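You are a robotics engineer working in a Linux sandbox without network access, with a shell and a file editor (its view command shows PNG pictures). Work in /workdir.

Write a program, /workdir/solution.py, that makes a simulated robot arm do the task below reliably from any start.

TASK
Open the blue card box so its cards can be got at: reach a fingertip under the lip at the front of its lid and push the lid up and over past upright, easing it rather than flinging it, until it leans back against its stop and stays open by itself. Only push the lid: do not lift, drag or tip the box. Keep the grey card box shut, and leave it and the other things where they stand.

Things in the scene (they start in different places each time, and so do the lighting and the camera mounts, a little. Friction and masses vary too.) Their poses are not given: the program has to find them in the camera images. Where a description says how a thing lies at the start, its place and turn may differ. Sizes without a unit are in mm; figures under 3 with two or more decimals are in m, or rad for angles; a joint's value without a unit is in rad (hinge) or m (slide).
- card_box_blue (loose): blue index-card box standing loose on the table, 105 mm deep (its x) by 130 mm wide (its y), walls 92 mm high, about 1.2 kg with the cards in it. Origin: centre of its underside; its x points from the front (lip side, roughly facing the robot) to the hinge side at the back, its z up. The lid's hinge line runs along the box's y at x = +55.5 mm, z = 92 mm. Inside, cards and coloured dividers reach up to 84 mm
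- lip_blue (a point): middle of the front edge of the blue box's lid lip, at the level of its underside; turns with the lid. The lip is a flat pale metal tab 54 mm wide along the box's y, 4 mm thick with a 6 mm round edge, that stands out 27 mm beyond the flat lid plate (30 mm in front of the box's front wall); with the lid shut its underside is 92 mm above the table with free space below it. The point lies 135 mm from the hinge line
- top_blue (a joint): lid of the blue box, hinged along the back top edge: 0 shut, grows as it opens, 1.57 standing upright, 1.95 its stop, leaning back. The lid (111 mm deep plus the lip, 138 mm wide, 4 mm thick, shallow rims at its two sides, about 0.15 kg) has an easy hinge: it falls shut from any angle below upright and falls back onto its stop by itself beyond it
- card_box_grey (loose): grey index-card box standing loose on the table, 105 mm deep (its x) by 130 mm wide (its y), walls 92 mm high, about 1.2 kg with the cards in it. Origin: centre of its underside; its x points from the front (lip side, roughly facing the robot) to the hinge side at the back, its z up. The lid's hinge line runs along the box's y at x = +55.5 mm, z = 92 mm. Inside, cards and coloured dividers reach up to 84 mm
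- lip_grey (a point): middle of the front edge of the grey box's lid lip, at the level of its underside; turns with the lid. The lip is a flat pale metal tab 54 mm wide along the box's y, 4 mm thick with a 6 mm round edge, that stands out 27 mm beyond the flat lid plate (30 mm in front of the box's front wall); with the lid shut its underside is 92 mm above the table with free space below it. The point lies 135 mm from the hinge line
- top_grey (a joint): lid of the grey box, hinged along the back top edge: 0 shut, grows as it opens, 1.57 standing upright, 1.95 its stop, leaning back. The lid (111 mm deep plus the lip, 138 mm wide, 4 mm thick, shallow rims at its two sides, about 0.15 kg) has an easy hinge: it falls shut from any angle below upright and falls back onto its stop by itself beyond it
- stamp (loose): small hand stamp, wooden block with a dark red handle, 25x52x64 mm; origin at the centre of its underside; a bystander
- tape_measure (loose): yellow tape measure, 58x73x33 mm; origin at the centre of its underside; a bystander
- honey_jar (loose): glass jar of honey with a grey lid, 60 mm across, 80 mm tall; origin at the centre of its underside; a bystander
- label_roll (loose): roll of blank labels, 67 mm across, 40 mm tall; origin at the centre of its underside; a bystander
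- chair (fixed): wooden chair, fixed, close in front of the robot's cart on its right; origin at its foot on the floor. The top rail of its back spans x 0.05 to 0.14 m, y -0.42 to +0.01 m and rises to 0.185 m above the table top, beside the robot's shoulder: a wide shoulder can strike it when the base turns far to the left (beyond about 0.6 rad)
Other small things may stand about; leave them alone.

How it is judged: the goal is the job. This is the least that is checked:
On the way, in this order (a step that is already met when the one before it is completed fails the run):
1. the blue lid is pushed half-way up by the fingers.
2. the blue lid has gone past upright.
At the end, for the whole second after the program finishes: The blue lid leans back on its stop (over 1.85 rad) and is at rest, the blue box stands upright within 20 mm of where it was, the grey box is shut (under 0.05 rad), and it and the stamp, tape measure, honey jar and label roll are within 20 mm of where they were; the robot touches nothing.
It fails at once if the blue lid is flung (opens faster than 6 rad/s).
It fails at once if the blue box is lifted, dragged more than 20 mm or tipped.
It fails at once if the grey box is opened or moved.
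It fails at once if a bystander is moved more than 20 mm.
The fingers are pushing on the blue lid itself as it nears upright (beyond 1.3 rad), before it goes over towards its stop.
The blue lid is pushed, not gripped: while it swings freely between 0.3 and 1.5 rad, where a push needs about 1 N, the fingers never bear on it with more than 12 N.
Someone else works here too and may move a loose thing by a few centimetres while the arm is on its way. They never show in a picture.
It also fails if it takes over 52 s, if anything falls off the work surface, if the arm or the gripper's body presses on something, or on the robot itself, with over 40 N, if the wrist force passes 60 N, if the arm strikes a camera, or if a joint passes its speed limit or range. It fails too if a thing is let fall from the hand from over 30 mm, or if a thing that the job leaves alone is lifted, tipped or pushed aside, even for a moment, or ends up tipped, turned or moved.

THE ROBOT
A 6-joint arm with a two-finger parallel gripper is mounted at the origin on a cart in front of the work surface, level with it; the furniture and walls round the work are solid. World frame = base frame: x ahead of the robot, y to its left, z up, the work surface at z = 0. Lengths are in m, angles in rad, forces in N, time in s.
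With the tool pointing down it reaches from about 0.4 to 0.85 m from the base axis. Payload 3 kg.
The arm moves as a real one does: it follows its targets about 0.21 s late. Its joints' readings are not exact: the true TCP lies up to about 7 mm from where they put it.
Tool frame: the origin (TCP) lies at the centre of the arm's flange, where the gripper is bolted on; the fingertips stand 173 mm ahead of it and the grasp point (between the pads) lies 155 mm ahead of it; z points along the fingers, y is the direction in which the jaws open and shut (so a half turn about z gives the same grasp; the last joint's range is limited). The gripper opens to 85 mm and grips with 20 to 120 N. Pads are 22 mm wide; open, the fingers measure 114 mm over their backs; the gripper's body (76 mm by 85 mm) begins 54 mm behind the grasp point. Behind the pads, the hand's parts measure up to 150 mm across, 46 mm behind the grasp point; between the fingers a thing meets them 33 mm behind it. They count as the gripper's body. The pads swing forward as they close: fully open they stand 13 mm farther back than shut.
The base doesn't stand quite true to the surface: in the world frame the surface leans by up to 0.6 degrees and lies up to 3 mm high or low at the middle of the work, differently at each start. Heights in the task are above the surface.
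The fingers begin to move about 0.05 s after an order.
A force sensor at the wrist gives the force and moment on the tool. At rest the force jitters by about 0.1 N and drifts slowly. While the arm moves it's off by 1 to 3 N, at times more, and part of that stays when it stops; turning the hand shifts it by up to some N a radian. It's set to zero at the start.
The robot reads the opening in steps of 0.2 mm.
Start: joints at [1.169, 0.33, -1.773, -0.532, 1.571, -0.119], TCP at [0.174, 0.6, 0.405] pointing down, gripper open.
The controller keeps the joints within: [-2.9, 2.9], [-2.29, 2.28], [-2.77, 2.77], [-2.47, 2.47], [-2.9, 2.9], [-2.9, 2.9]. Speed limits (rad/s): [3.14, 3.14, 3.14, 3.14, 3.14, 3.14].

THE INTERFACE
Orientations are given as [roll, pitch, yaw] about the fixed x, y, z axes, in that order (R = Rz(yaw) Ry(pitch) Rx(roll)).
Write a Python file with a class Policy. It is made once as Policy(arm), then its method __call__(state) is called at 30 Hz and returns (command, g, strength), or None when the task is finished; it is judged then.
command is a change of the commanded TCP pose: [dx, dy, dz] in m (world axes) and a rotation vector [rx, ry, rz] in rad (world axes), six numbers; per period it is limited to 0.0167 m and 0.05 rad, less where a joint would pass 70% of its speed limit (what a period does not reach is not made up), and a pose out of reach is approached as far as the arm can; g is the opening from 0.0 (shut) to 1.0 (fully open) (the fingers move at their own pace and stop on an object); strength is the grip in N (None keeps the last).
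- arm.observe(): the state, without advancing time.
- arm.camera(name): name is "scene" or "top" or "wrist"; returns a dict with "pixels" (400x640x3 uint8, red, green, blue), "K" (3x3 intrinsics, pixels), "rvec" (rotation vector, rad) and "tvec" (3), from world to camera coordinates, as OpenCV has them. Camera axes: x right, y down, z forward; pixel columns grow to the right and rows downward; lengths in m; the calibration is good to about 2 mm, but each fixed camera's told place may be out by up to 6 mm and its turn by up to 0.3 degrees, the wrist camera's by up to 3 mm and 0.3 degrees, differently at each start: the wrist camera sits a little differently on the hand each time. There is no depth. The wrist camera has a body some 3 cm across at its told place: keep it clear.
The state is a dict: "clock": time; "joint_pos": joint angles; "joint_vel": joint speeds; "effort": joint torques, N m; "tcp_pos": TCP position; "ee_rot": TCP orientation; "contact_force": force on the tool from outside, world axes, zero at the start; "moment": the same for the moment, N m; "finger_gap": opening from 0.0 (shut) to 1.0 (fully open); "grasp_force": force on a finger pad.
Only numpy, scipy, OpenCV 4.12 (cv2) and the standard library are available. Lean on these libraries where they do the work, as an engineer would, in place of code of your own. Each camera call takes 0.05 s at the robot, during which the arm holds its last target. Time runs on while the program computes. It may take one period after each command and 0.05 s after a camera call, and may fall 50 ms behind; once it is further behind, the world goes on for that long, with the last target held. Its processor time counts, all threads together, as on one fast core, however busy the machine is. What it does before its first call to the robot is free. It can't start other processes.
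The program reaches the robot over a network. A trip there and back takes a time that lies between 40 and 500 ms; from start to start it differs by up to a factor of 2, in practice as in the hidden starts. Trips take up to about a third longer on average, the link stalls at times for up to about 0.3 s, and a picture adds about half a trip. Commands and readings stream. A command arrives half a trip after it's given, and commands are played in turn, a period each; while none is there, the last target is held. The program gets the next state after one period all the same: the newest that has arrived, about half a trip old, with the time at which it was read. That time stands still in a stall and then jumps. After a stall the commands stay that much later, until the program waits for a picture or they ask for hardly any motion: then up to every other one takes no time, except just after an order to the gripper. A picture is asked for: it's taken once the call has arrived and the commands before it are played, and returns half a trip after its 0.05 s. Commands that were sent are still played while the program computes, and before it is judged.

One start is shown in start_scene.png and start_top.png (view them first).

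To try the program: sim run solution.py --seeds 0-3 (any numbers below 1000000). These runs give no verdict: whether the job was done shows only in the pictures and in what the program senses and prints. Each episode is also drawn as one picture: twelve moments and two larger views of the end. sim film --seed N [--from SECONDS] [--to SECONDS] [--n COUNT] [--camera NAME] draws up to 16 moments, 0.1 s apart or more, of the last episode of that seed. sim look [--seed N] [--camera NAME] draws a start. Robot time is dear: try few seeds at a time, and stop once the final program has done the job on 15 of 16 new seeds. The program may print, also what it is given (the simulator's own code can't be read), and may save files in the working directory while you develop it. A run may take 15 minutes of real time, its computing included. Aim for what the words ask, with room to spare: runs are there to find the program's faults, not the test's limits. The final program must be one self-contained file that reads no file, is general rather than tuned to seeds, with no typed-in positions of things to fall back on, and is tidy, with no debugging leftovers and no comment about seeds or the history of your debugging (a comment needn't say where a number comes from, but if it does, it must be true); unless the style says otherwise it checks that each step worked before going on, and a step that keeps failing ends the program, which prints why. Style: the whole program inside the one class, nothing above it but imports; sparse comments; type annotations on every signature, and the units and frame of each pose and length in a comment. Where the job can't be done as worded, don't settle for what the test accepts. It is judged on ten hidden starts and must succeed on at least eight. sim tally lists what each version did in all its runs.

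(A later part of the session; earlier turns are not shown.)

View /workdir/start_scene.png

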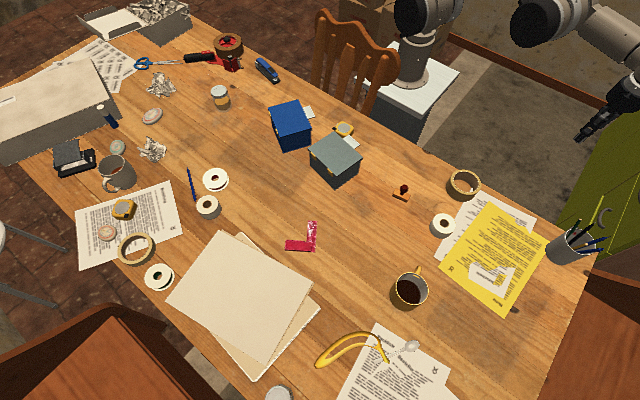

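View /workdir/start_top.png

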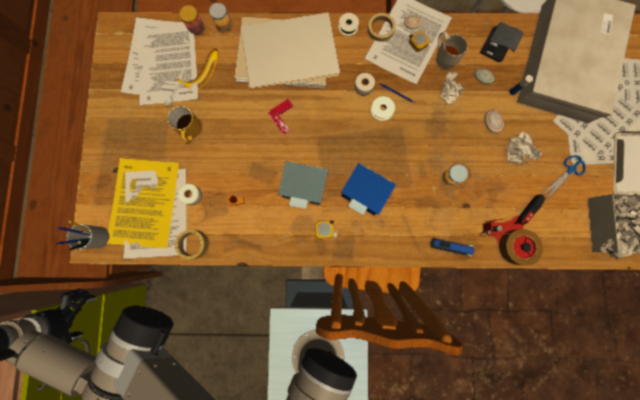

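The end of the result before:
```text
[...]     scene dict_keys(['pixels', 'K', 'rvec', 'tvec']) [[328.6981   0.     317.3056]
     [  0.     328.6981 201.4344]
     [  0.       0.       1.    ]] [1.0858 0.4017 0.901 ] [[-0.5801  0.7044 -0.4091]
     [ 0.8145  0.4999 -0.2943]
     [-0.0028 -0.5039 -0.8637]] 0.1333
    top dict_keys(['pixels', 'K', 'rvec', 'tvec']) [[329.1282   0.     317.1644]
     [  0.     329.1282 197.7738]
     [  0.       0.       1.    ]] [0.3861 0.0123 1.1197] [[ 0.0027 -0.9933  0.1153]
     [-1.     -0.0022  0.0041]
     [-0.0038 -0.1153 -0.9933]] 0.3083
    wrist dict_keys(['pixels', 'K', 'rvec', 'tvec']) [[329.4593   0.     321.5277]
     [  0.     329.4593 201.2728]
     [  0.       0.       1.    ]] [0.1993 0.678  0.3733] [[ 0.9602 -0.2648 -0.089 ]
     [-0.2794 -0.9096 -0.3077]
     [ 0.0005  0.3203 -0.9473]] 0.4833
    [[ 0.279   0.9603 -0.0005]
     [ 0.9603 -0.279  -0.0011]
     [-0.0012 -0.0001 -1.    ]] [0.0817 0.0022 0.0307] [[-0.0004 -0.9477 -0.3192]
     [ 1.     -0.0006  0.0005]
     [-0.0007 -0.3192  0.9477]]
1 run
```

```bash
cd /workdir; cat > dev/p1.py <<'E'
import numpy as np, cv2, pickle
from scipy.spatial.transform import Rotation as R, Slerp
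class Policy:
    def __init__(s,arm):
        s.arm=arm; s.st=arm.observe(); s.log=[]; s.pics=[]; s.g=s.run()
        s.p=np.array(s.st['tcp_pos']); s.r=R.from_euler('xyz',s.st['ee_rot'])
    def __call__(s,st):
        s.st=st; s.log.append((st,s.p.copy()))
        c=next(s.g,None)
        if c is None:
            pickle.dump((s.log,s.pics),open('/workdir/dev/p1.pkl','wb')); return None
        return c,0.0,20
    def move(s,tip,r,T):
        p0=s.p.copy(); p1=tip-r.apply([0,0,.173]); sl=Slerp([0,1],R.concatenate([s.r,r]))
        cy=lambda p:np.array([np.hypot(*p[:2]),np.arctan2(p[1],p[0]),p[2]])
        n=int(T*30)
        for i in range(1,n+1):
            u=(1-np.cos(np.pi*i/n))/2; c=cy(p0)*(1-u)+cy(p1)*u
            p=np.array([c[0]*np.cos(c[1]),c[0]*np.sin(c[1]),c[2]]); rr=sl(u)
            cmd=np.r_[p-s.p,(rr*s.r.inv()).as_rotvec()]; s.p=p; s.r=rr
            yield cmd
        for i in range(30): yield np.zeros(6)
        print(s.st['clock'],s.st['joint_pos'].round(3),(s.st['tcp_pos']-s.p).round(4),s.st['contact_force'].round(2))
        s.pics.append({n:s.arm.camera(n) for n in ['wrist','top','scene']})
    def run(s):
        c=s.arm.camera('top'); h=cv2.cvtColor(c['pixels'],cv2.COLOR_RGB2HSV)
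        m=cv2.inRange(h,(95,120,60),(130,255,255))
        ct=max(cv2.findContours(m,0,1)[0],key=cv2.contourArea)[:,0].astype(float)
        Rm=cv2.Rodrigues(np.array(c['rvec']))[0]; o=-Rm.T@c['tvec']
        d=np.c_[ct,np.ones(len(ct))]@np.linalg.inv(c['K']).T@Rm
        P=o+d*((.096-o[2])/d[:,2:])
        (x,y),(w,hh),a=cv2.minAreaRect((P[:,:2]*1000).astype(np.float32))
        if w>hh:a+=90
        a=np.radians((a+90)%180-90); print(x,y,w,hh,a)
        B=R.from_euler('z',a); o=np.array([x,y,0])/1000
        t=lambda al:B*R.from_euler('y',-np.radians(al))*R.from_euler('x',np.pi)
        yield from s.move(o+B.apply([-.10,0,.19]),t(15),4)
        yield from s.move(o+B.apply([-.11,0,.14]),t(30),2)
        yield from s.move(o+B.apply([-.115,0,.075]),t(35),2)
E
sim run dev/p1.py --seeds 0
python3 -c "
import pickle,cv2,numpy as np
l,p=pickle.load(open('dev/p1.pkl','rb'))
cv2.imwrite('m.png',np.vstack([np.hstack([q[n]['pixels'][...,::-1] for n in q]) for q in p]))"
```

View /workdir/m.png

```text
seed 0: ran (14.04 s)
  peaks (forces smoothed over 0.04 s; joint_speed as a share of its limit): {'wrist_N': 0.53, 'joint_speed': 0.2}
  printed:
    634.9660034179688 53.523170471191406 133.1947021484375 111.46257781982422 -0.37836807924078975
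    5.1333 [ 0.077  0.289 -2.297 -1.253  1.456  0.442] [0.     0.     0.0005] [ 1.61 -3.22  0.53]
    8.6583 [ 0.142  0.721 -2.433 -2.048  1.319  0.46 ] [0.     0.     0.0005] [ 1.75 -3.22  1.38]
    12.175 [ 0.167  1.093 -2.354 -2.417  1.268  0.462] [0.     0.     0.0005] [ 1.59 -3.1   1.39]
seed 0 drawn, picture: /workdir/pics/film_2_0.png
1 run
```

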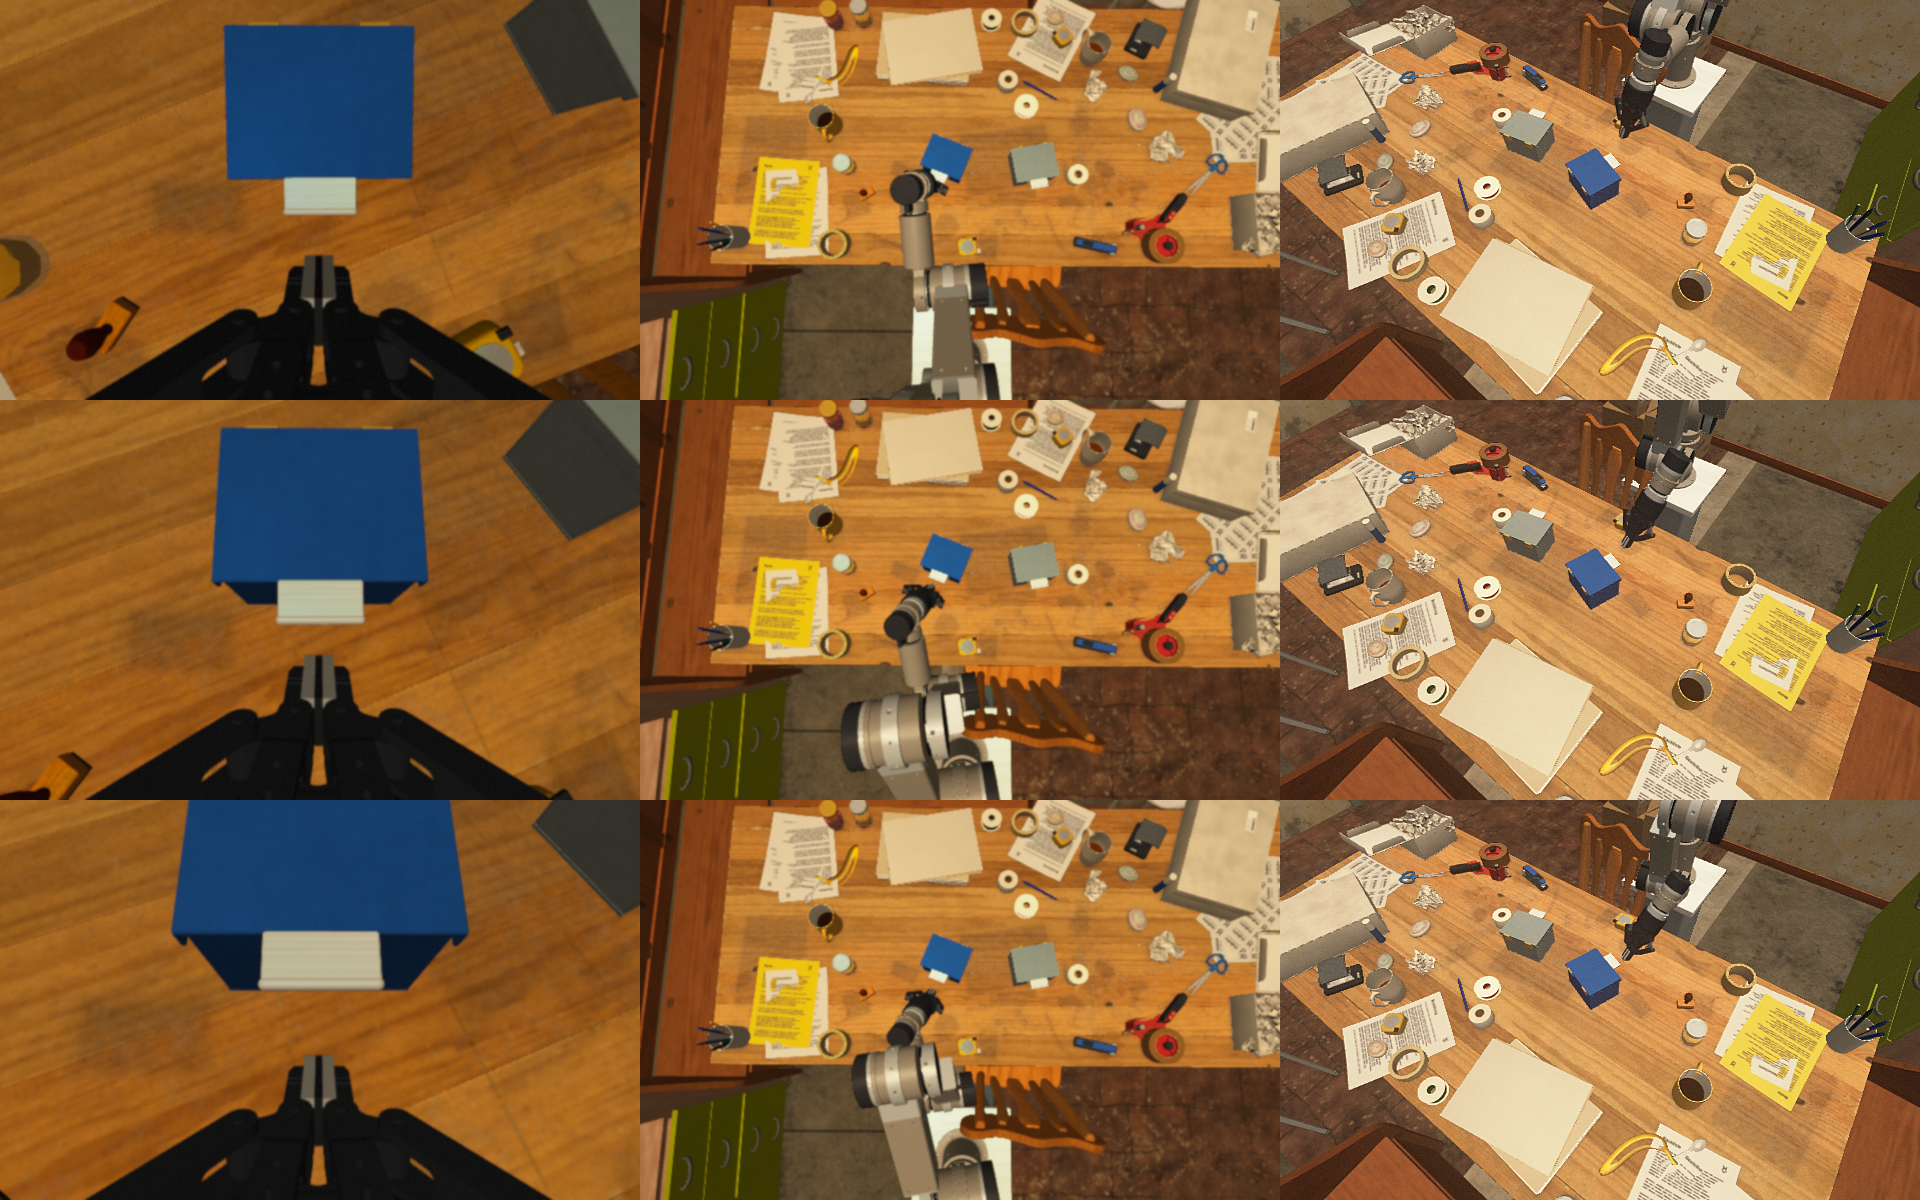

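```bash
cd /workdir; cat > dev/fk.py <<'E'
import pickle,numpy as np,cv2
from scipy.spatial.transform import Rotation as R
np.set_printoptions(precision=4,suppress=True,linewidth=160)
l,p=pickle.load(open('dev/p1.pkl','rb'))
Q=np.array([s['joint_pos'] for s,_ in l]);P=np.array([s['tcp_pos'] for s,_ in l]);E=R.from_euler('xyz',[s['ee_rot'] for s,_ in l])
import itertools
r=lambda a,q:R.from_euler(a,q)
for s,s5,ax in itertools.product([1,-1],[1,-1],'xz'):
    M=r('z',Q[:,0])*r('y',s*(Q[:,1]-Q[:,2]+Q[:,3]-np.pi/2))*r(ax,s5*(Q[:,4]-np.pi/2))*r('x',np.pi)*r('z',Q[:,5])
    print(s,s5,ax,(M*E.inv()).magnitude().max())
L=r('z',-Q[:,0]).apply(P);Z=r('z',-Q[:,0]).apply(E.apply([0,0,1]))
a=Q[:,1];b=a-Q[:,2];c=b+Q[:,3];o=0*a
cols=[np.c_[o,o,o+1],np.c_[o,o+1,o]]+[np.c_[np.sin(t),o,np.cos(t)] for t in(a,b,c)]+[Z]
A=np.array([x.ravel() for x in cols]).T
x=np.linalg.lstsq(A,L.ravel(),rcond=None)[0];print(x,np.abs(A@x-L.ravel()).max())
c=p[0]['top']
for i in range(1,14):
    im=cv2.imread(f'pics/look_{i}.png' if i<13 else 'start_top.png');m=cv2.inRange(cv2.cvtColor(im,cv2.COLOR_BGR2HSV),(95,120,60),(130,255,255))
    ct=max(cv2.findContours(m,0,1)[0],key=cv2.contourArea)[:,0].astype(float)
    Rm=cv2.Rodrigues(np.array(c['rvec']))[0]; o=-Rm.T@c['tvec']
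    d=np.c_[ct,np.ones(len(ct))]@np.linalg.inv(c['K']).T@Rm
    P=o+d*((.096-o[2])/d[:,2:])
    (x,y),(w,hh),a=cv2.minAreaRect((P[:,:2]*1000).astype(np.float32))
    if w>hh:a+=90
    print(np.round([x,y,np.hypot(x,y),(a+90)%180-90,np.degrees(np.arctan2(y,x))]))
E
python3 dev/fk.py
```

View /workdir/pics/film_2_0.png

```text
1 1 x 2.980956449638349e-13
1 1 z 0.42761676436642304
1 -1 x 0.6059046299729312
1 -1 z 0.4276167643660048
-1 1 x 1.0808141616596592
-1 1 z 1.1107935057892313
-1 -1 x 1.2241620867950451
-1 -1 z 1.1967075252439072
[0.2755 0.0742 0.3619 0.3148 0.232  0.0535] 7.771561172376096e-16
[635.  54. 637. -22.   5.]
[ 627. -268.  682.   15.  -23.]
[608. 143. 625.   6.  13.]
[ 563. -284.  630.  -20.  -27.]
[583. 252. 635.  -3.  23.]
[ 633. -190.  661.    8.  -17.]
[593. 111. 603.  11.  11.]
[ 615. -183.  641.  -36.  -17.]
[509. 160. 533.   9.  17.]
[ 618. -108.  627.   10.  -10.]
[604.  95. 611.  -5.   9.]
[622.  64. 625.  -5.   6.]
[ 534. -142.  553.  -30.  -15.]
```

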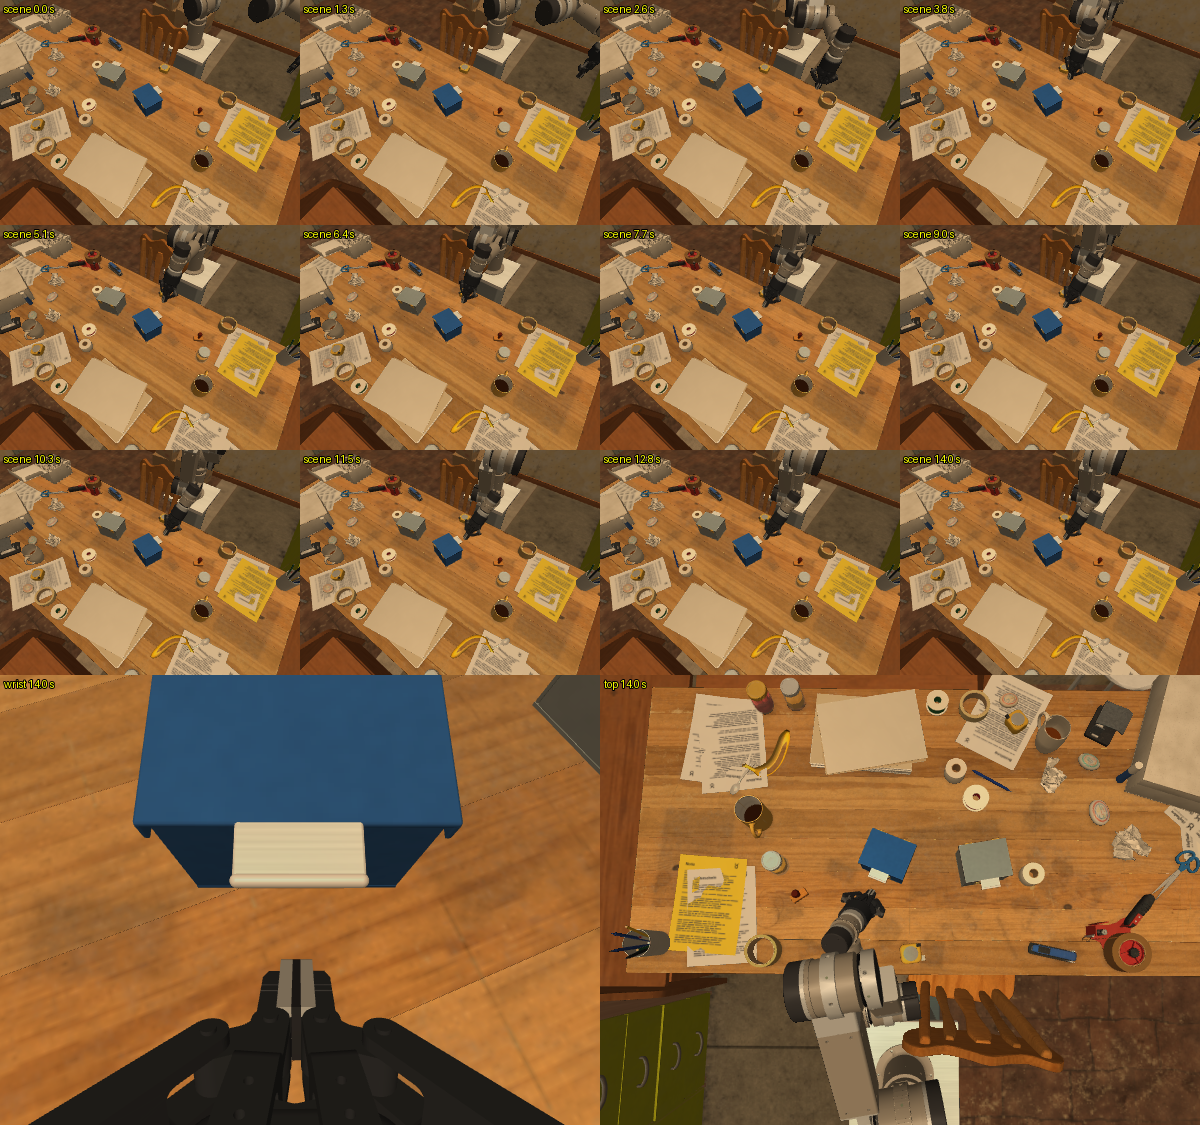

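```bash
cd /workdir; cat > dev/ov.py <<'E'
import pickle,numpy as np,cv2
from scipy.spatial.transform import Rotation as R
l,p=pickle.load(open('dev/p1.pkl','rb')); p0=pickle.load(open('dev/p0.pkl','rb'))
qs=[[1.169,.33,-1.773,-.532],[0.077,0.289,-2.297,-1.253],[ 0.167,1.093,-2.354,-2.417]]
rows=[]
for q,pp in zip(qs,[p0,p[0],p[2]]):
    row=[]
    for n,(x0,y0) in (('top',(140,200)),('scene',(290,0))):
        c=pp[n];im=cv2.resize(c['pixels'][y0:y0+200,x0:x0+300,::-1],None,fx=3,fy=3,interpolation=cv2.INTER_CUBIC)
        pr=lambda P:((cv2.projectPoints(np.array(P,float),c['rvec'],c['tvec'],c['K'],None)[0][:,0]-[x0,y0])*3).astype(np.int32)
        a=q[1];b=a-q[2];cc=b+q[3]
        P=np.cumsum([[0,0,0],[0,0,.2755],[0,.0742,0]]+[[L*np.sin(t),0,L*np.cos(t)] for L,t in((.3619,a),(.3148,b),(.232,cc))],0)
        Z=R.from_euler('z',q[0])
        cv2.polylines(im,[pr(Z.apply(P))],False,(0,255,0))
        t=np.linspace(0,6.3,30)
        cv2.polylines(im,[pr(Z.apply(P[4]+.05*np.c_[np.cos(t),0*t,np.sin(t)]))],False,(0,0,255))
        cv2.polylines(im,[pr(np.c_[.07*np.cos(t),.07*np.sin(t),0*t+.1])],False,(255,0,255))
        cv2.polylines(im,[pr([[.05,-.42,.185],[.14,-.42,.185],[.14,.01,.185],[.05,.01,.185]])],True,(255,255,0))
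        row.append(im)
    rows.append(np.hstack(row))
cv2.imwrite('m.png',np.vstack(rows))
E
python3 dev/ov.py
```

View /workdir/m.png

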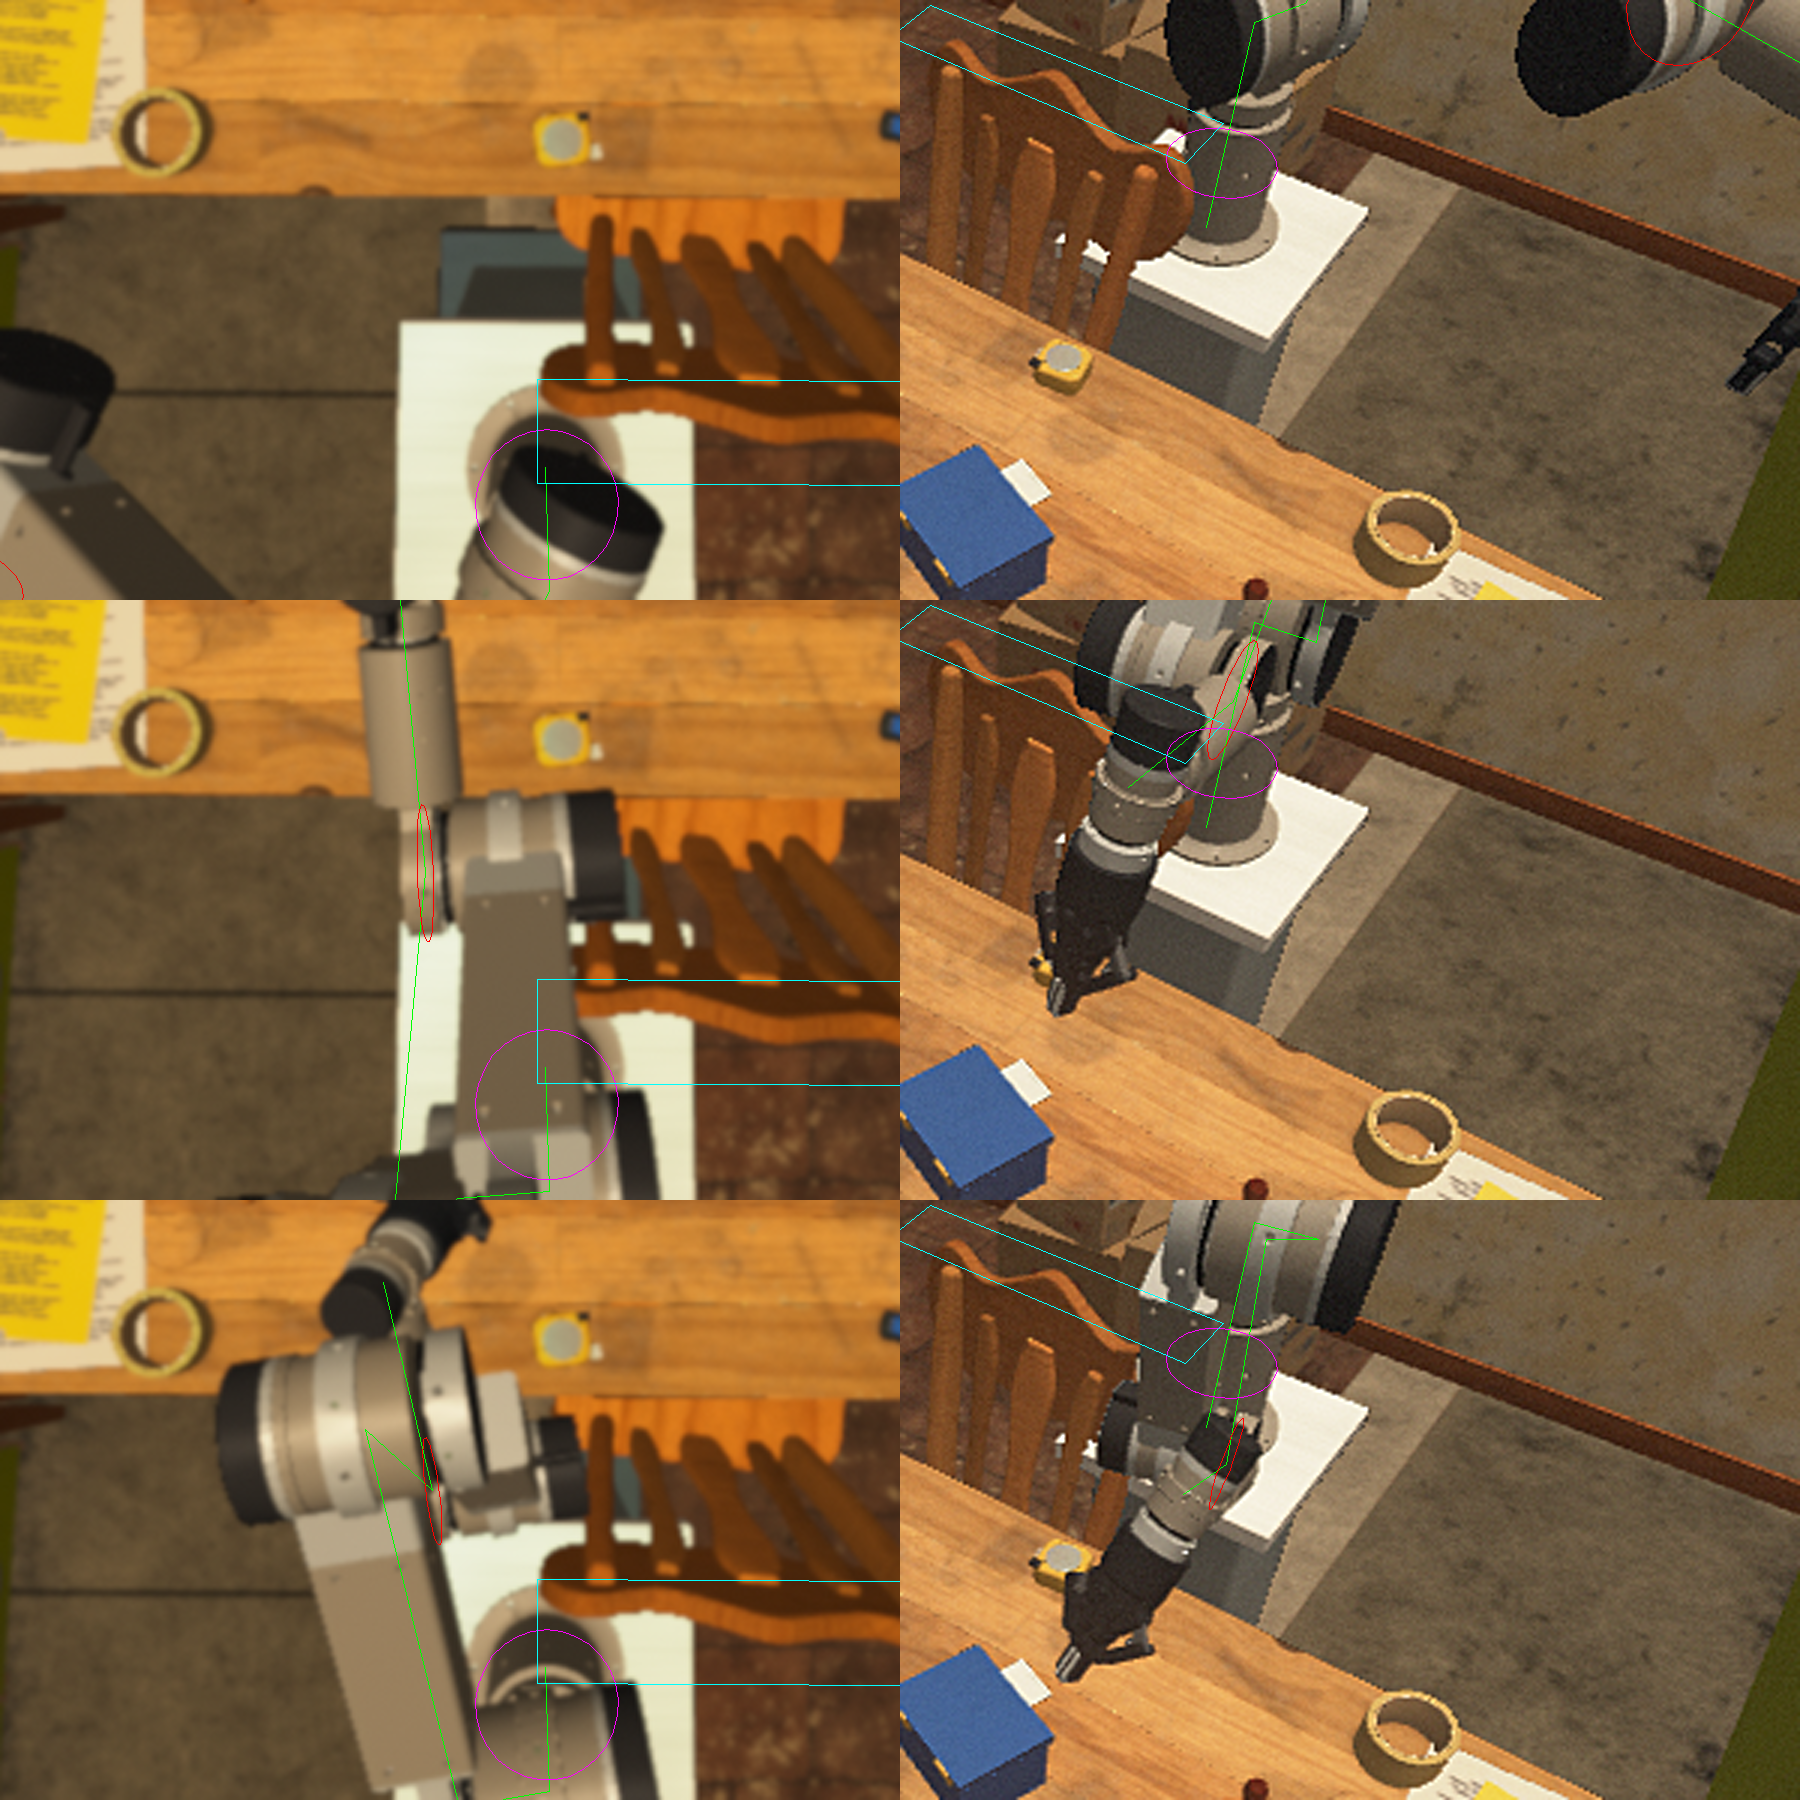

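```bash
cd /workdir; cat > dev/kin.py <<'E'
import numpy as np
from scipy.spatial.transform import Rotation as R
def ik(tip,d):
    w=tip-.2265*d; r=np.hypot(w[0],w[1]); q1=np.arctan2(w[1],w[0])-np.arcsin(.0742/r)
    Z=R.from_euler('z',q1); dl=Z.inv().apply(d); phi=np.arctan2(dl[0],-dl[2])
    x=np.sqrt(r*r-.0742**2)-.232*np.cos(phi); z=w[2]-.232*np.sin(phi)-.2755
    e=np.arccos(np.clip((x*x+z*z-.3619**2-.3148**2)/(2*.3619*.3148),-1,1))
    q2=np.arctan2(x,z)-np.arctan2(.3148*np.sin(e),.3619+.3148*np.cos(e)); q4=np.pi/2-phi-q2-e
    P=Z.apply([[x,y,z+.2755] for y in np.linspace(-.07,.09,5)])
    ch=np.linalg.norm(np.maximum(P-[.15,.01,.185],0),axis=1).min()-.05
    return e,q4,ch,x
if __name__=='__main__':
  for al in (30,35,40):
    print('tilt',al)
    for x in (.48,.51,.55,.59,.63):
      for y in (-.28,-.14,0,.14,.28):
        out=[]
        for rel in (-40,-20,-10,0,10,20,40):
            yaw=np.arctan2(y,x)+np.radians(rel);B=R.from_euler('z',yaw);best=None
            for h in sorted(range(-100,101,5),key=abs):
                a=np.radians(al);hh=np.radians(h);u=np.array([np.cos(hh),np.sin(hh),0])
                d=B.apply(u*np.sin(a)-[0,0,np.cos(a)]);ok=True
                for t in (np.array([-.078,-.02*u[1],.056])-.022*u+[0,0,.02],np.array([-.078,-.02*u[1],.056]),np.array([-.078,-.02*u[1],.11])-.022*u):
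                    e,q4,ch,xx=ik(B.apply(t)+[x,y,0],d); ok&=e<2.69 and q4>-2.37 and ch>.015 and xx>.15
                if ok:best=h;break
            out.append(best)
        print(x,y,out)
E
python3 dev/kin.py
```

```text
tilt 30
0.48 -0.28 [-25, -55, -65, 65, 55, 45, 25]
0.48 -0.14 [-30, -55, -70, 70, 55, 45, 20]
0.48 0 [-35, -60, -70, -80, 65, 50, 20]
0.48 0.14 [-25, -55, -65, 70, 55, 45, 20]
0.48 0.28 [0, -30, -40, -55, 45, 35, 10]
0.51 -0.28 [-20, -45, -60, 70, 55, 45, 25]
0.51 -0.14 [-25, -50, -65, 65, 55, 45, 20]
0.51 0 [-30, -55, -65, 65, 55, 40, 20]
0.51 0.14 [-20, -45, -60, 65, 55, 40, 20]
0.51 0.28 [0, -15, -30, -45, 40, 25, 0]
0.55 -0.28 [0, -30, -45, -60, 60, 45, 25]
0.55 -0.14 [-10, -40, -55, -65, 55, 45, 25]
0.55 0 [-15, -40, -55, 65, 55, 45, 20]
0.55 0.14 [-5, -30, -45, -60, 50, 35, 15]
0.55 0.28 [0, -5, -15, -30, 25, 10, 0]
0.59 -0.28 [0, -15, -30, -40, -55, 50, 25]
0.59 -0.14 [0, -20, -35, -50, 55, 45, 25]
0.59 0 [0, -25, -40, -50, 50, 40, 15]
0.59 0.14 [0, -10, -25, -40, 35, 25, 0]
0.59 0.28 [0, 0, 0, 0, 0, 0, 0]
0.63 -0.28 [0, 0, -5, -20, -35, -45, 20]
0.63 -0.14 [0, 0, -15, -25, -40, 40, 15]
0.63 0 [0, 0, -10, -25, -35, 30, 5]
0.63 0.14 [0, 0, 0, 0, 0, 0, 0]
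0.63 0.28 [0, 0, 0, 0, 0, 0, 0]
tilt 35
0.48 -0.28 [-30, -55, -65, 70, 55, 45, 25]
0.48 -0.14 [-35, -60, -70, 70, 55, 45, 20]
0.48 0 [-35, -60, -70, 75, 65, 50, 20]
0.48 0.14 [-30, -55, -65, 70, 55, 45, 20]
0.48 0.28 [-5, -30, -40, -55, 50, 40, 15]
0.51 -0.28 [-15, -45, -60, 70, 60, 50, 25]
0.51 -0.14 [-25, -55, -65, 65, 55, 45, 25]
0.51 0 [-30, -55, -65, 65, 55, 45, 20]
0.51 0.14 [-20, -45, -60, 65, 55, 45, 20]
0.51 0.28 [0, -25, -35, -50, 45, 30, 5]
0.55 -0.28 [0, -30, -45, -60, 60, 50, 30]
0.55 -0.14 [-10, -40, -55, -70, 60, 45, 25]
0.55 0 [-15, -45, -55, -70, 55, 45, 25]
0.55 0.14 [-5, -35, -45, -60, 55, 40, 15]
0.55 0.28 [0, -15, -30, -40, 35, 20, 0]
0.59 -0.28 [0, -15, -30, -40, -55, 50, 30]
0.59 -0.14 [0, -25, -35, -50, 60, 50, 25]
0.59 0 [0, -25, -40, -55, 55, 45, 20]
0.59 0.14 [0, -20, -30, -40, 45, 30, 5]
0.59 0.28 [0, -5, -20, 20, 10, 0, 0]
0.63 -0.28 [0, 0, -10, -20, -35, -50, 25]
0.63 -0.14 [0, -10, -20, -30, -45, 45, 20]
0.63 0 [0, -15, -25, -35, 45, 35, 10]
0.63 0.14 [0, -10, -20, -30, 25, 5, 0]
0.63 0.28 [0, 0, 0, 0, 0, 0, 0]
tilt 40
0.48 -0.28 [-25, -55, -65, 70, 60, 45, 25]
0.48 -0.14 [-35, -60, -70, 70, 55, 45, 20]
0.48 0 [-35, -60, -70, 75, 60, 50, 20]
0.48 0.14 [-30, -55, -65, 70, 55, 45, 20]
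0.48 0.28 [-10, -35, -45, -55, 50, 40, 15]
0.51 -0.28 [-15, -45, -60, 70, 60, 50, 30]
0.51 -0.14 [-25, -55, -65, 65, 55, 45, 25]
0.51 0 [-30, -55, -70, 65, 55, 45, 25]
0.51 0.14 [-20, -50, -60, 65, 55, 45, 25]
0.51 0.28 [-5, -30, -40, -55, 45, 35, 10]
0.55 -0.28 [0, -30, -45, -60, 60, 50, 30]
0.55 -0.14 [-10, -40, -55, -70, 60, 50, 25]
0.55 0 [-20, -45, -60, -70, 60, 45, 25]
0.55 0.14 [-10, -35, -45, -60, 55, 45, 20]
0.55 0.28 [0, -25, -35, -45, 40, 25, 0]
0.59 -0.28 [0, -15, -30, -40, -55, 55, 30]
0.59 -0.14 [0, -25, -35, -50, 60, 50, 30]
0.59 0 [-5, -30, -40, -55, 60, 45, 25]
0.59 0.14 [0, -25, -35, -50, 50, 35, 10]
0.59 0.28 [0, -15, -30, 30, 20, 10, 0]
0.63 -0.28 [0, -5, -20, -30, -40, -50, 30]
0.63 -0.14 [0, -15, -30, -40, -50, 45, 25]
0.63 0 [0, -20, -30, -45, 50, 40, 15]
0.63 0.14 [0, -15, -30, -40, 35, 20, 0]
0.63 0.28 [0, -5, -20, 25, 10, 0, 0]
```

```bash
cd /workdir; cat > dev/hand.py <<'E'
import numpy as np
from scipy.spatial.transform import Rotation as R
S=[0,20,37,42,51,87,95,105,173];HX=[11,11,11,19.5,19.5,14,38,38,38];HY=[8,14,15,28,33,63,60,43,38]
def pts():
    P=[]
    for s in np.arange(0,173,2.):
        hx,hy=np.interp(s,S,HX),np.interp(s,S,HY)
        rects=[(hx,hy)] if s<72 else [(19.5 if s<80 else 14,hy),(38,30),(27,43)]
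        for hx,hy in rects:
          for u in np.linspace(-1,1,9): P+=[[hx*u,hy,-s],[hx*u,-hy,-s],[hx,hy*u,-s],[-hx,hy*u,-s]]
    return np.array(P)
P=pts()
def sd(X,lo,hi):
    q=np.maximum(np.array(lo)-X,X-np.array(hi));return np.linalg.norm(np.maximum(q,0),axis=1)+np.minimum(q.max(1),0)
def rot(h,al,sp): return R.from_euler('ZYZX',[h,-al,-sp,180],degrees=True)
if __name__=='__main__':
 for al in (35,40,45):
  for h in (0,20,40,55,65,75):
    row=[]
    for k in (0,.33,.66,1):
        Q=rot(h,al,k*h).apply(P);best=None
        for x in np.arange(-66,-90,-1.):
            y=-17*np.sin(np.radians(h))**2
            X=Q+[x,y,0];dep=np.minimum(X[:,0]+82.5,27-abs(X[:,1]));m=(dep>0)&(P[:,2]>-60)
            i=np.argmax(np.where(m,X[:,2],-99));z=91-X[i,2]
            cl=min(sd(X+[0,0,z-dz],[-55.5,-69,84],[55,69,96]).min() for dz in(0,9));cl=min(cl,sd(X+[0,0,z-9],[-52.5,-65,0],[52,65,92]).min())
            if cl>9: break
        out=(abs(X[:,1])>90)&(X[:,0]>-150)
        row.append(f"x{x:.0f} z{z:.0f} hook{dep[P[:,2]>-10].max():.0f} s{-P[i,2]:.0f} side{(X[out,2].min()+z-9) if out.any() else 999:.0f}")
    print(al,h,' | '.join(row))
E
python3 dev/hand.py
```

```text
Traceback (most recent call last):
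  File "/workdir/dev/hand.py", line 21, in <module>
    Q=rot(h,al,k*h).apply(P);best=None
      ~~~^^^^^^^^^^
  File "/workdir/dev/hand.py", line 15, in rot
    def rot(h,al,sp): return R.from_euler('ZYZX',[h,-al,-sp,180],degrees=True)
                             ~~~~~~~~~~~~^^^^^^^^^^^^^^^^^^^^^^^^^^^^^^^^^^^^^
  File "scipy/spatial/transform/_rotation.pyx", line 1413, in scipy.spatial.transform._rotation.Rotation.from_euler
ValueError: Expected axis specification to be a non-empty string of upto 3 characters, got ZYZX
```

```bash
cd /workdir; sed -i "s/R.from_euler('ZYZX',\[h,-al,-sp,180\],degrees=True)/R.from_euler('ZYZ',[h,-al,-sp],degrees=True)*R.from_euler('x',np.pi)/" dev/hand.py; python3 dev/hand.py
```

```text
35 0 x-71 z42 hook21 s46 side999 | x-71 z42 hook21 s46 side999 | x-71 z42 hook21 s46 side999 | x-71 z42 hook21 s46 side999
35 20 x-73 z34 hook21 s56 side999 | x-73 z37 hook20 s54 side999 | x-72 z40 hook20 s50 side999 | x-72 z37 hook20 s46 side999
35 40 x-78 z40 hook17 s48 side92 | x-75 z39 hook18 s52 side75 | x-74 z37 hook18 s54 side72 | x-73 z27 hook19 s52 side58
35 55 x-88 z45 hook6 s42 side79 | x-83 z60 hook12 s32 side88 | x-83 z51 hook11 s40 side75 | x-79 z24 hook14 s54 side45
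35 65 x-87 z60 hook7 s30 side88 | x-88 z65 hook7 s26 side89 | x-87 z68 hook9 s24 side89 | x-85 z24 hook8 s54 side43
35 75 x-89 z60 hook5 s30 side88 | x-89 z67 hook7 s24 side90 | x-89 z71 hook7 s20 side88 | x-89 z19 hook5 s58 side37
40 0 x-70 z46 hook21 s42 side999 | x-70 z46 hook21 s42 side999 | x-70 z46 hook21 s42 side999 | x-70 z46 hook21 s42 side999
40 20 x-73 z43 hook20 s46 side999 | x-72 z43 hook20 s48 side999 | x-72 z46 hook20 s46 side999 | x-71 z42 hook20 s42 side999
40 40 x-74 z40 hook19 s50 side78 | x-74 z45 hook18 s46 side74 | x-73 z41 hook19 s50 side65 | x-72 z32 hook20 s48 side53
40 55 x-82 z61 hook12 s30 side83 | x-81 z62 hook14 s30 side83 | x-81 z64 hook12 s28 side81 | x-75 z22 hook17 s56 side35
40 65 x-85 z62 hook8 s28 side84 | x-86 z68 hook9 s22 side85 | x-83 z64 hook11 s26 side78 | x-83 z26 hook10 s52 side37
40 75 x-89 z64 hook4 s26 side86 | x-89 z71 hook7 s20 side87 | x-89 z73 hook7 s18 side83 | x-89 z22 hook5 s56 side32
45 0 x-70 z63 hook20 s28 side999 | x-70 z63 hook20 s28 side999 | x-70 z63 hook20 s28 side999 | x-70 z63 hook20 s28 side999
45 20 x-72 z48 hook20 s42 side999 | x-72 z62 hook20 s32 side999 | x-71 z50 hook20 s42 side999 | x-71 z61 hook20 s28 side999
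45 40 x-73 z45 hook19 s46 side75 | x-73 z49 hook19 s42 side70 | x-73 z48 hook19 s44 side63 | x-72 z41 hook19 s42 side55
45 55 x-79 z62 hook15 s30 side77 | x-79 z65 hook14 s28 side76 | x-76 z59 hook15 s34 side68 | x-73 z27 hook19 s52 side32
45 65 x-84 z65 hook9 s26 side80 | x-85 z69 hook10 s22 side78 | x-82 z65 hook12 s26 side71 | x-79 z22 hook13 s56 side26
45 75 x-89 z68 hook4 s22 side83 | x-89 z73 hook7 s18 side82 | x-88 z72 hook8 s20 side76 | x-89 z34 hook5 s46 side37
```

```bash
cd /workdir; cat > dev/hand.py <<'E'
import numpy as np
from scipy.spatial.transform import Rotation as R
def pts():
    P=[]
    for s in np.arange(0,150,2.):
        rects=[(np.interp(s,[0,30,38],[11,11,13.5]),np.interp(s,[0,20,33,46,87,95,110],[8,14,15,30,63,60,40]))]
        if s>=38: rects+=[(19.5,np.interp(s,[38,44,100],[9,14,20]))]
        if s>=72: rects+=[(38,22),(24,43)]
        for hx,hy in rects:
          for u in np.linspace(-1,1,9): P+=[[hx*u,hy,-s],[hx*u,-hy,-s],[hx,hy*u,-s],[-hx,hy*u,-s]]
    return np.array(P)
P=pts()
def sd(X,lo,hi):
    q=np.maximum(np.array(lo)-X,X-np.array(hi));return np.linalg.norm(np.maximum(q,0),axis=1)+np.minimum(q.max(1),0)
def rot(h,al,sp): return R.from_euler('ZYZ',[h,-al,-sp],degrees=True)*R.from_euler('x',np.pi)
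def contact(X):
    dep=np.minimum(X[:,0]+82.5,27-abs(X[:,1]));m=(dep>0)&(P[:,2]>-60)
    i=np.argmax(np.where(m,X[:,2],-99));return 91-X[i,2],-P[i,2],dep[P[:,2]>-10].max()
if __name__=='__main__':
 for al in (40,45,50):
  for h in (0,20,40,55,65,75):
    row=[]
    for k in (0,.33,.66,1):
        Q=rot(h,al,k*h).apply(P);best=(-9,)
        for x in np.arange(-70,-88,-1.):
          for y in np.arange(0,-28,-2.):
            X=Q+[x,y,0];z,s,hook=contact(X)
            if s>29: continue
            cl=min(sd(X+[0,0,z-7],[-55.5,-69,84],[55,69,96]).min(),sd(X+[0,0,z],[-52.5,-65,0],[52,65,92]).min())
            sc=min(hook,cl+3)+.05*(hook+cl)
            if sc>best[0]:
                out=(abs(X[:,1])>90)&(X[:,0]>-150)
                best=(sc,f"x{x:.0f} y{y:.0f} z{z:.0f} hook{hook:.0f} cl{cl:.0f} s{s:.0f} side{(X[out,2].min()+z-7) if out.any() else 999:.0f}")
        row.append(best[-1])
    print(al,h,' | '.join(row))
E
python3 dev/hand.py; python3 -c "
import pickle,cv2,numpy as np
from scipy.spatial.transform import Rotation as R
l,p=pickle.load(open('dev/p1.pkl','rb'))
for q,i in zip(p,(149,239,329)):
  st=l[i][0];c=q['wrist'];Rm=cv2.Rodrigues(c['rvec'])[0];print(R.from_euler('xyz',st['ee_rot']).inv().apply(-Rm.T@c['tvec']-st['tcp_pos']))
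print([round(s['clock'],2) for s,_ in l][:40]);print([round(1e3*np.linalg.norm(s['tcp_pos']-c),1) for s,c in l][100:150])"
```

```text
40 0 x-74 y0 z64 hook17 cl13 s26 side999 | x-74 y0 z64 hook17 cl13 s26 side999 | x-74 y0 z64 hook17 cl13 s26 side999 | x-74 y0 z64 hook17 cl13 s26 side999
40 20 x-78 y0 z62 hook15 cl15 s28 side999 | x-77 y0 z64 hook16 cl14 s28 side999 | x-77 y0 z66 hook15 cl15 s26 side999 | x-76 y0 z64 hook16 cl14 s22 side999
40 40 x-77 y-18 z62 hook13 cl13 s28 side95 | x-79 y-14 z65 hook13 cl15 s26 side96 | x-76 y-22 z63 hook13 cl12 s26 side84 | x-78 y-18 z61 hook13 cl15 s24 side82
40 55 x-81 y-16 z64 hook13 cl13 s26 side88 | x-79 y-18 z66 hook12 cl12 s24 side89 | x-77 y-20 z60 hook12 cl12 s28 side77 | x-80 y-20 z58 hook12 cl16 s28 side72
40 65 x-82 y-18 z66 hook11 cl9 s24 side89 | x-84 y-16 z67 hook11 cl9 s24 side87 | x-79 y-18 z60 hook12 cl11 s28 side75 | x-82 y-22 z60 hook10 cl17 s26 side72
40 75 x-83 y-24 z72 hook9 cl6 s16 side95 | x-86 y-18 z70 hook9 cl6 s20 side90 | x-82 y-18 z60 hook11 cl8 s28 side74 | x-79 y-22 z62 hook11 cl10 s26 side73
45 0 x-74 y0 z68 hook16 cl14 s22 side999 | x-74 y0 z68 hook16 cl14 s22 side999 | x-74 y0 z68 hook16 cl14 s22 side999 | x-74 y0 z68 hook16 cl14 s22 side999
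45 20 x-76 y0 z63 hook17 cl13 s28 side999 | x-76 y0 z66 hook16 cl14 s26 side999 | x-75 y0 z67 hook17 cl13 s26 side999 | x-75 y0 z66 hook16 cl14 s22 side999
45 40 x-77 y-12 z63 hook15 cl13 s28 side93 | x-79 y-8 z66 hook15 cl15 s26 side95 | x-79 y-6 z68 hook15 cl15 s26 side90 | x-75 y-16 z60 hook15 cl12 s26 side74
45 55 x-79 y-14 z65 hook15 cl13 s26 side82 | x-78 y-14 z64 hook14 cl12 s28 side82 | x-77 y-16 z62 hook14 cl12 s28 side74 | x-79 y-12 z58 hook13 cl15 s28 side67
45 65 x-81 y-18 z68 hook12 cl9 s22 side85 | x-83 y-14 z68 hook12 cl9 s24 side81 | x-76 y-18 z58 hook14 cl11 s28 side68 | x-80 y-18 z59 hook12 cl16 s28 side64
45 75 x-84 y-22 z72 hook8 cl6 s16 side89 | x-86 y-18 z72 hook9 cl6 s18 side85 | x-81 y-16 z60 hook12 cl10 s28 side68 | x-79 y-18 z60 hook14 cl11 s28 side65
50 0 x-73 y0 z70 hook17 cl13 s20 side999 | x-73 y0 z70 hook17 cl13 s20 side999 | x-73 y0 z70 hook17 cl13 s20 side999 | x-73 y0 z70 hook17 cl13 s20 side999
50 20 x-75 y0 z66 hook17 cl13 s26 side999 | x-75 y0 z68 hook17 cl13 s24 side999 | x-75 y0 z70 hook16 cl14 s24 side999 | x-74 y0 z67 hook17 cl13 s20 side999
50 40 x-76 y-10 z65 hook16 cl13 s28 side88 | x-77 y-6 z67 hook16 cl14 s28 side89 | x-77 y-2 z69 hook16 cl14 s28 side85 | x-76 y-4 z65 hook16 cl13 s20 side74
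50 55 x-78 y-12 z66 hook15 cl13 s26 side77 | x-79 y-8 z66 hook15 cl14 s28 side77 | x-77 y-12 z65 hook14 cl12 s28 side70 | x-77 y-10 z59 hook15 cl13 s28 side60
50 65 x-80 y-18 z70 hook12 cl9 s20 side80 | x-83 y-14 z71 hook12 cl10 s20 side77 | x-77 y-12 z61 hook15 cl12 s28 side65 | x-76 y-16 z59 hook15 cl12 s28 side58
50 75 x-83 y-22 z74 hook9 cl6 s14 side84 | x-86 y-18 z74 hook9 cl6 s16 side80 | x-82 y-12 z63 hook13 cl11 s28 side65 | x-78 y-16 z61 hook15 cl11 s26 side60
[0.08175027 0.00219408 0.03069973]
[0.08174201 0.002217   0.03072414]
[0.08176682 0.0022143  0.0307001 ]
[0.0, 0.17, 0.2, 0.23, 0.27, 0.3, 0.33, 0.37, 0.4, 0.43, 0.47, 0.5, 0.53, 0.57, 0.6, 0.63, 0.67, 0.7, 0.73, 0.77, 0.8, 0.83, 0.87, 0.9, 0.93, 0.97, 1.0, 1.03, 1.07, 1.1, 1.13, 1.17, 1.2, 1.23, 1.27, 1.3, 1.33, 1.37, 1.4, 1.43]
[np.float64(38.5), np.float64(37.2), np.float64(35.8), np.float64(34.4), np.float64(33.0), np.float64(31.5), np.float64(30.0), np.float64(28.4), np.float64(26.9), np.float64(25.3), np.float64(23.8), np.float64(22.2), np.float64(20.7), np.float64(19.1), np.float64(17.5), np.float64(15.9), np.float64(14.4), np.float64(12.8), np.float64(11.2), np.float64(9.6), np.float64(8.0), np.float64(6.5), np.float64(5.1), np.float64(4.0), np.float64(3.1), np.float64(2.4), np.float64(1.8), np.float64(1.4), np.float64(1.1), np.float64(0.9), np.float64(0.8), np.float64(0.7), np.float64(0.7), np.float64(0.6), np.float64(0.6), np.float64(0.6), np.float64(0.6), np.float64(0.6), np.float64(0.6), np.float64(0.6), np.float64(0.6), np.float64(0.6), np.float64(0.6), np.float64(0.6), np.float64(0.6), np.float64(0.5), np.float64(0.5), np.float64(0.6), np.float64(0.6), np.float64(0.5)]
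```

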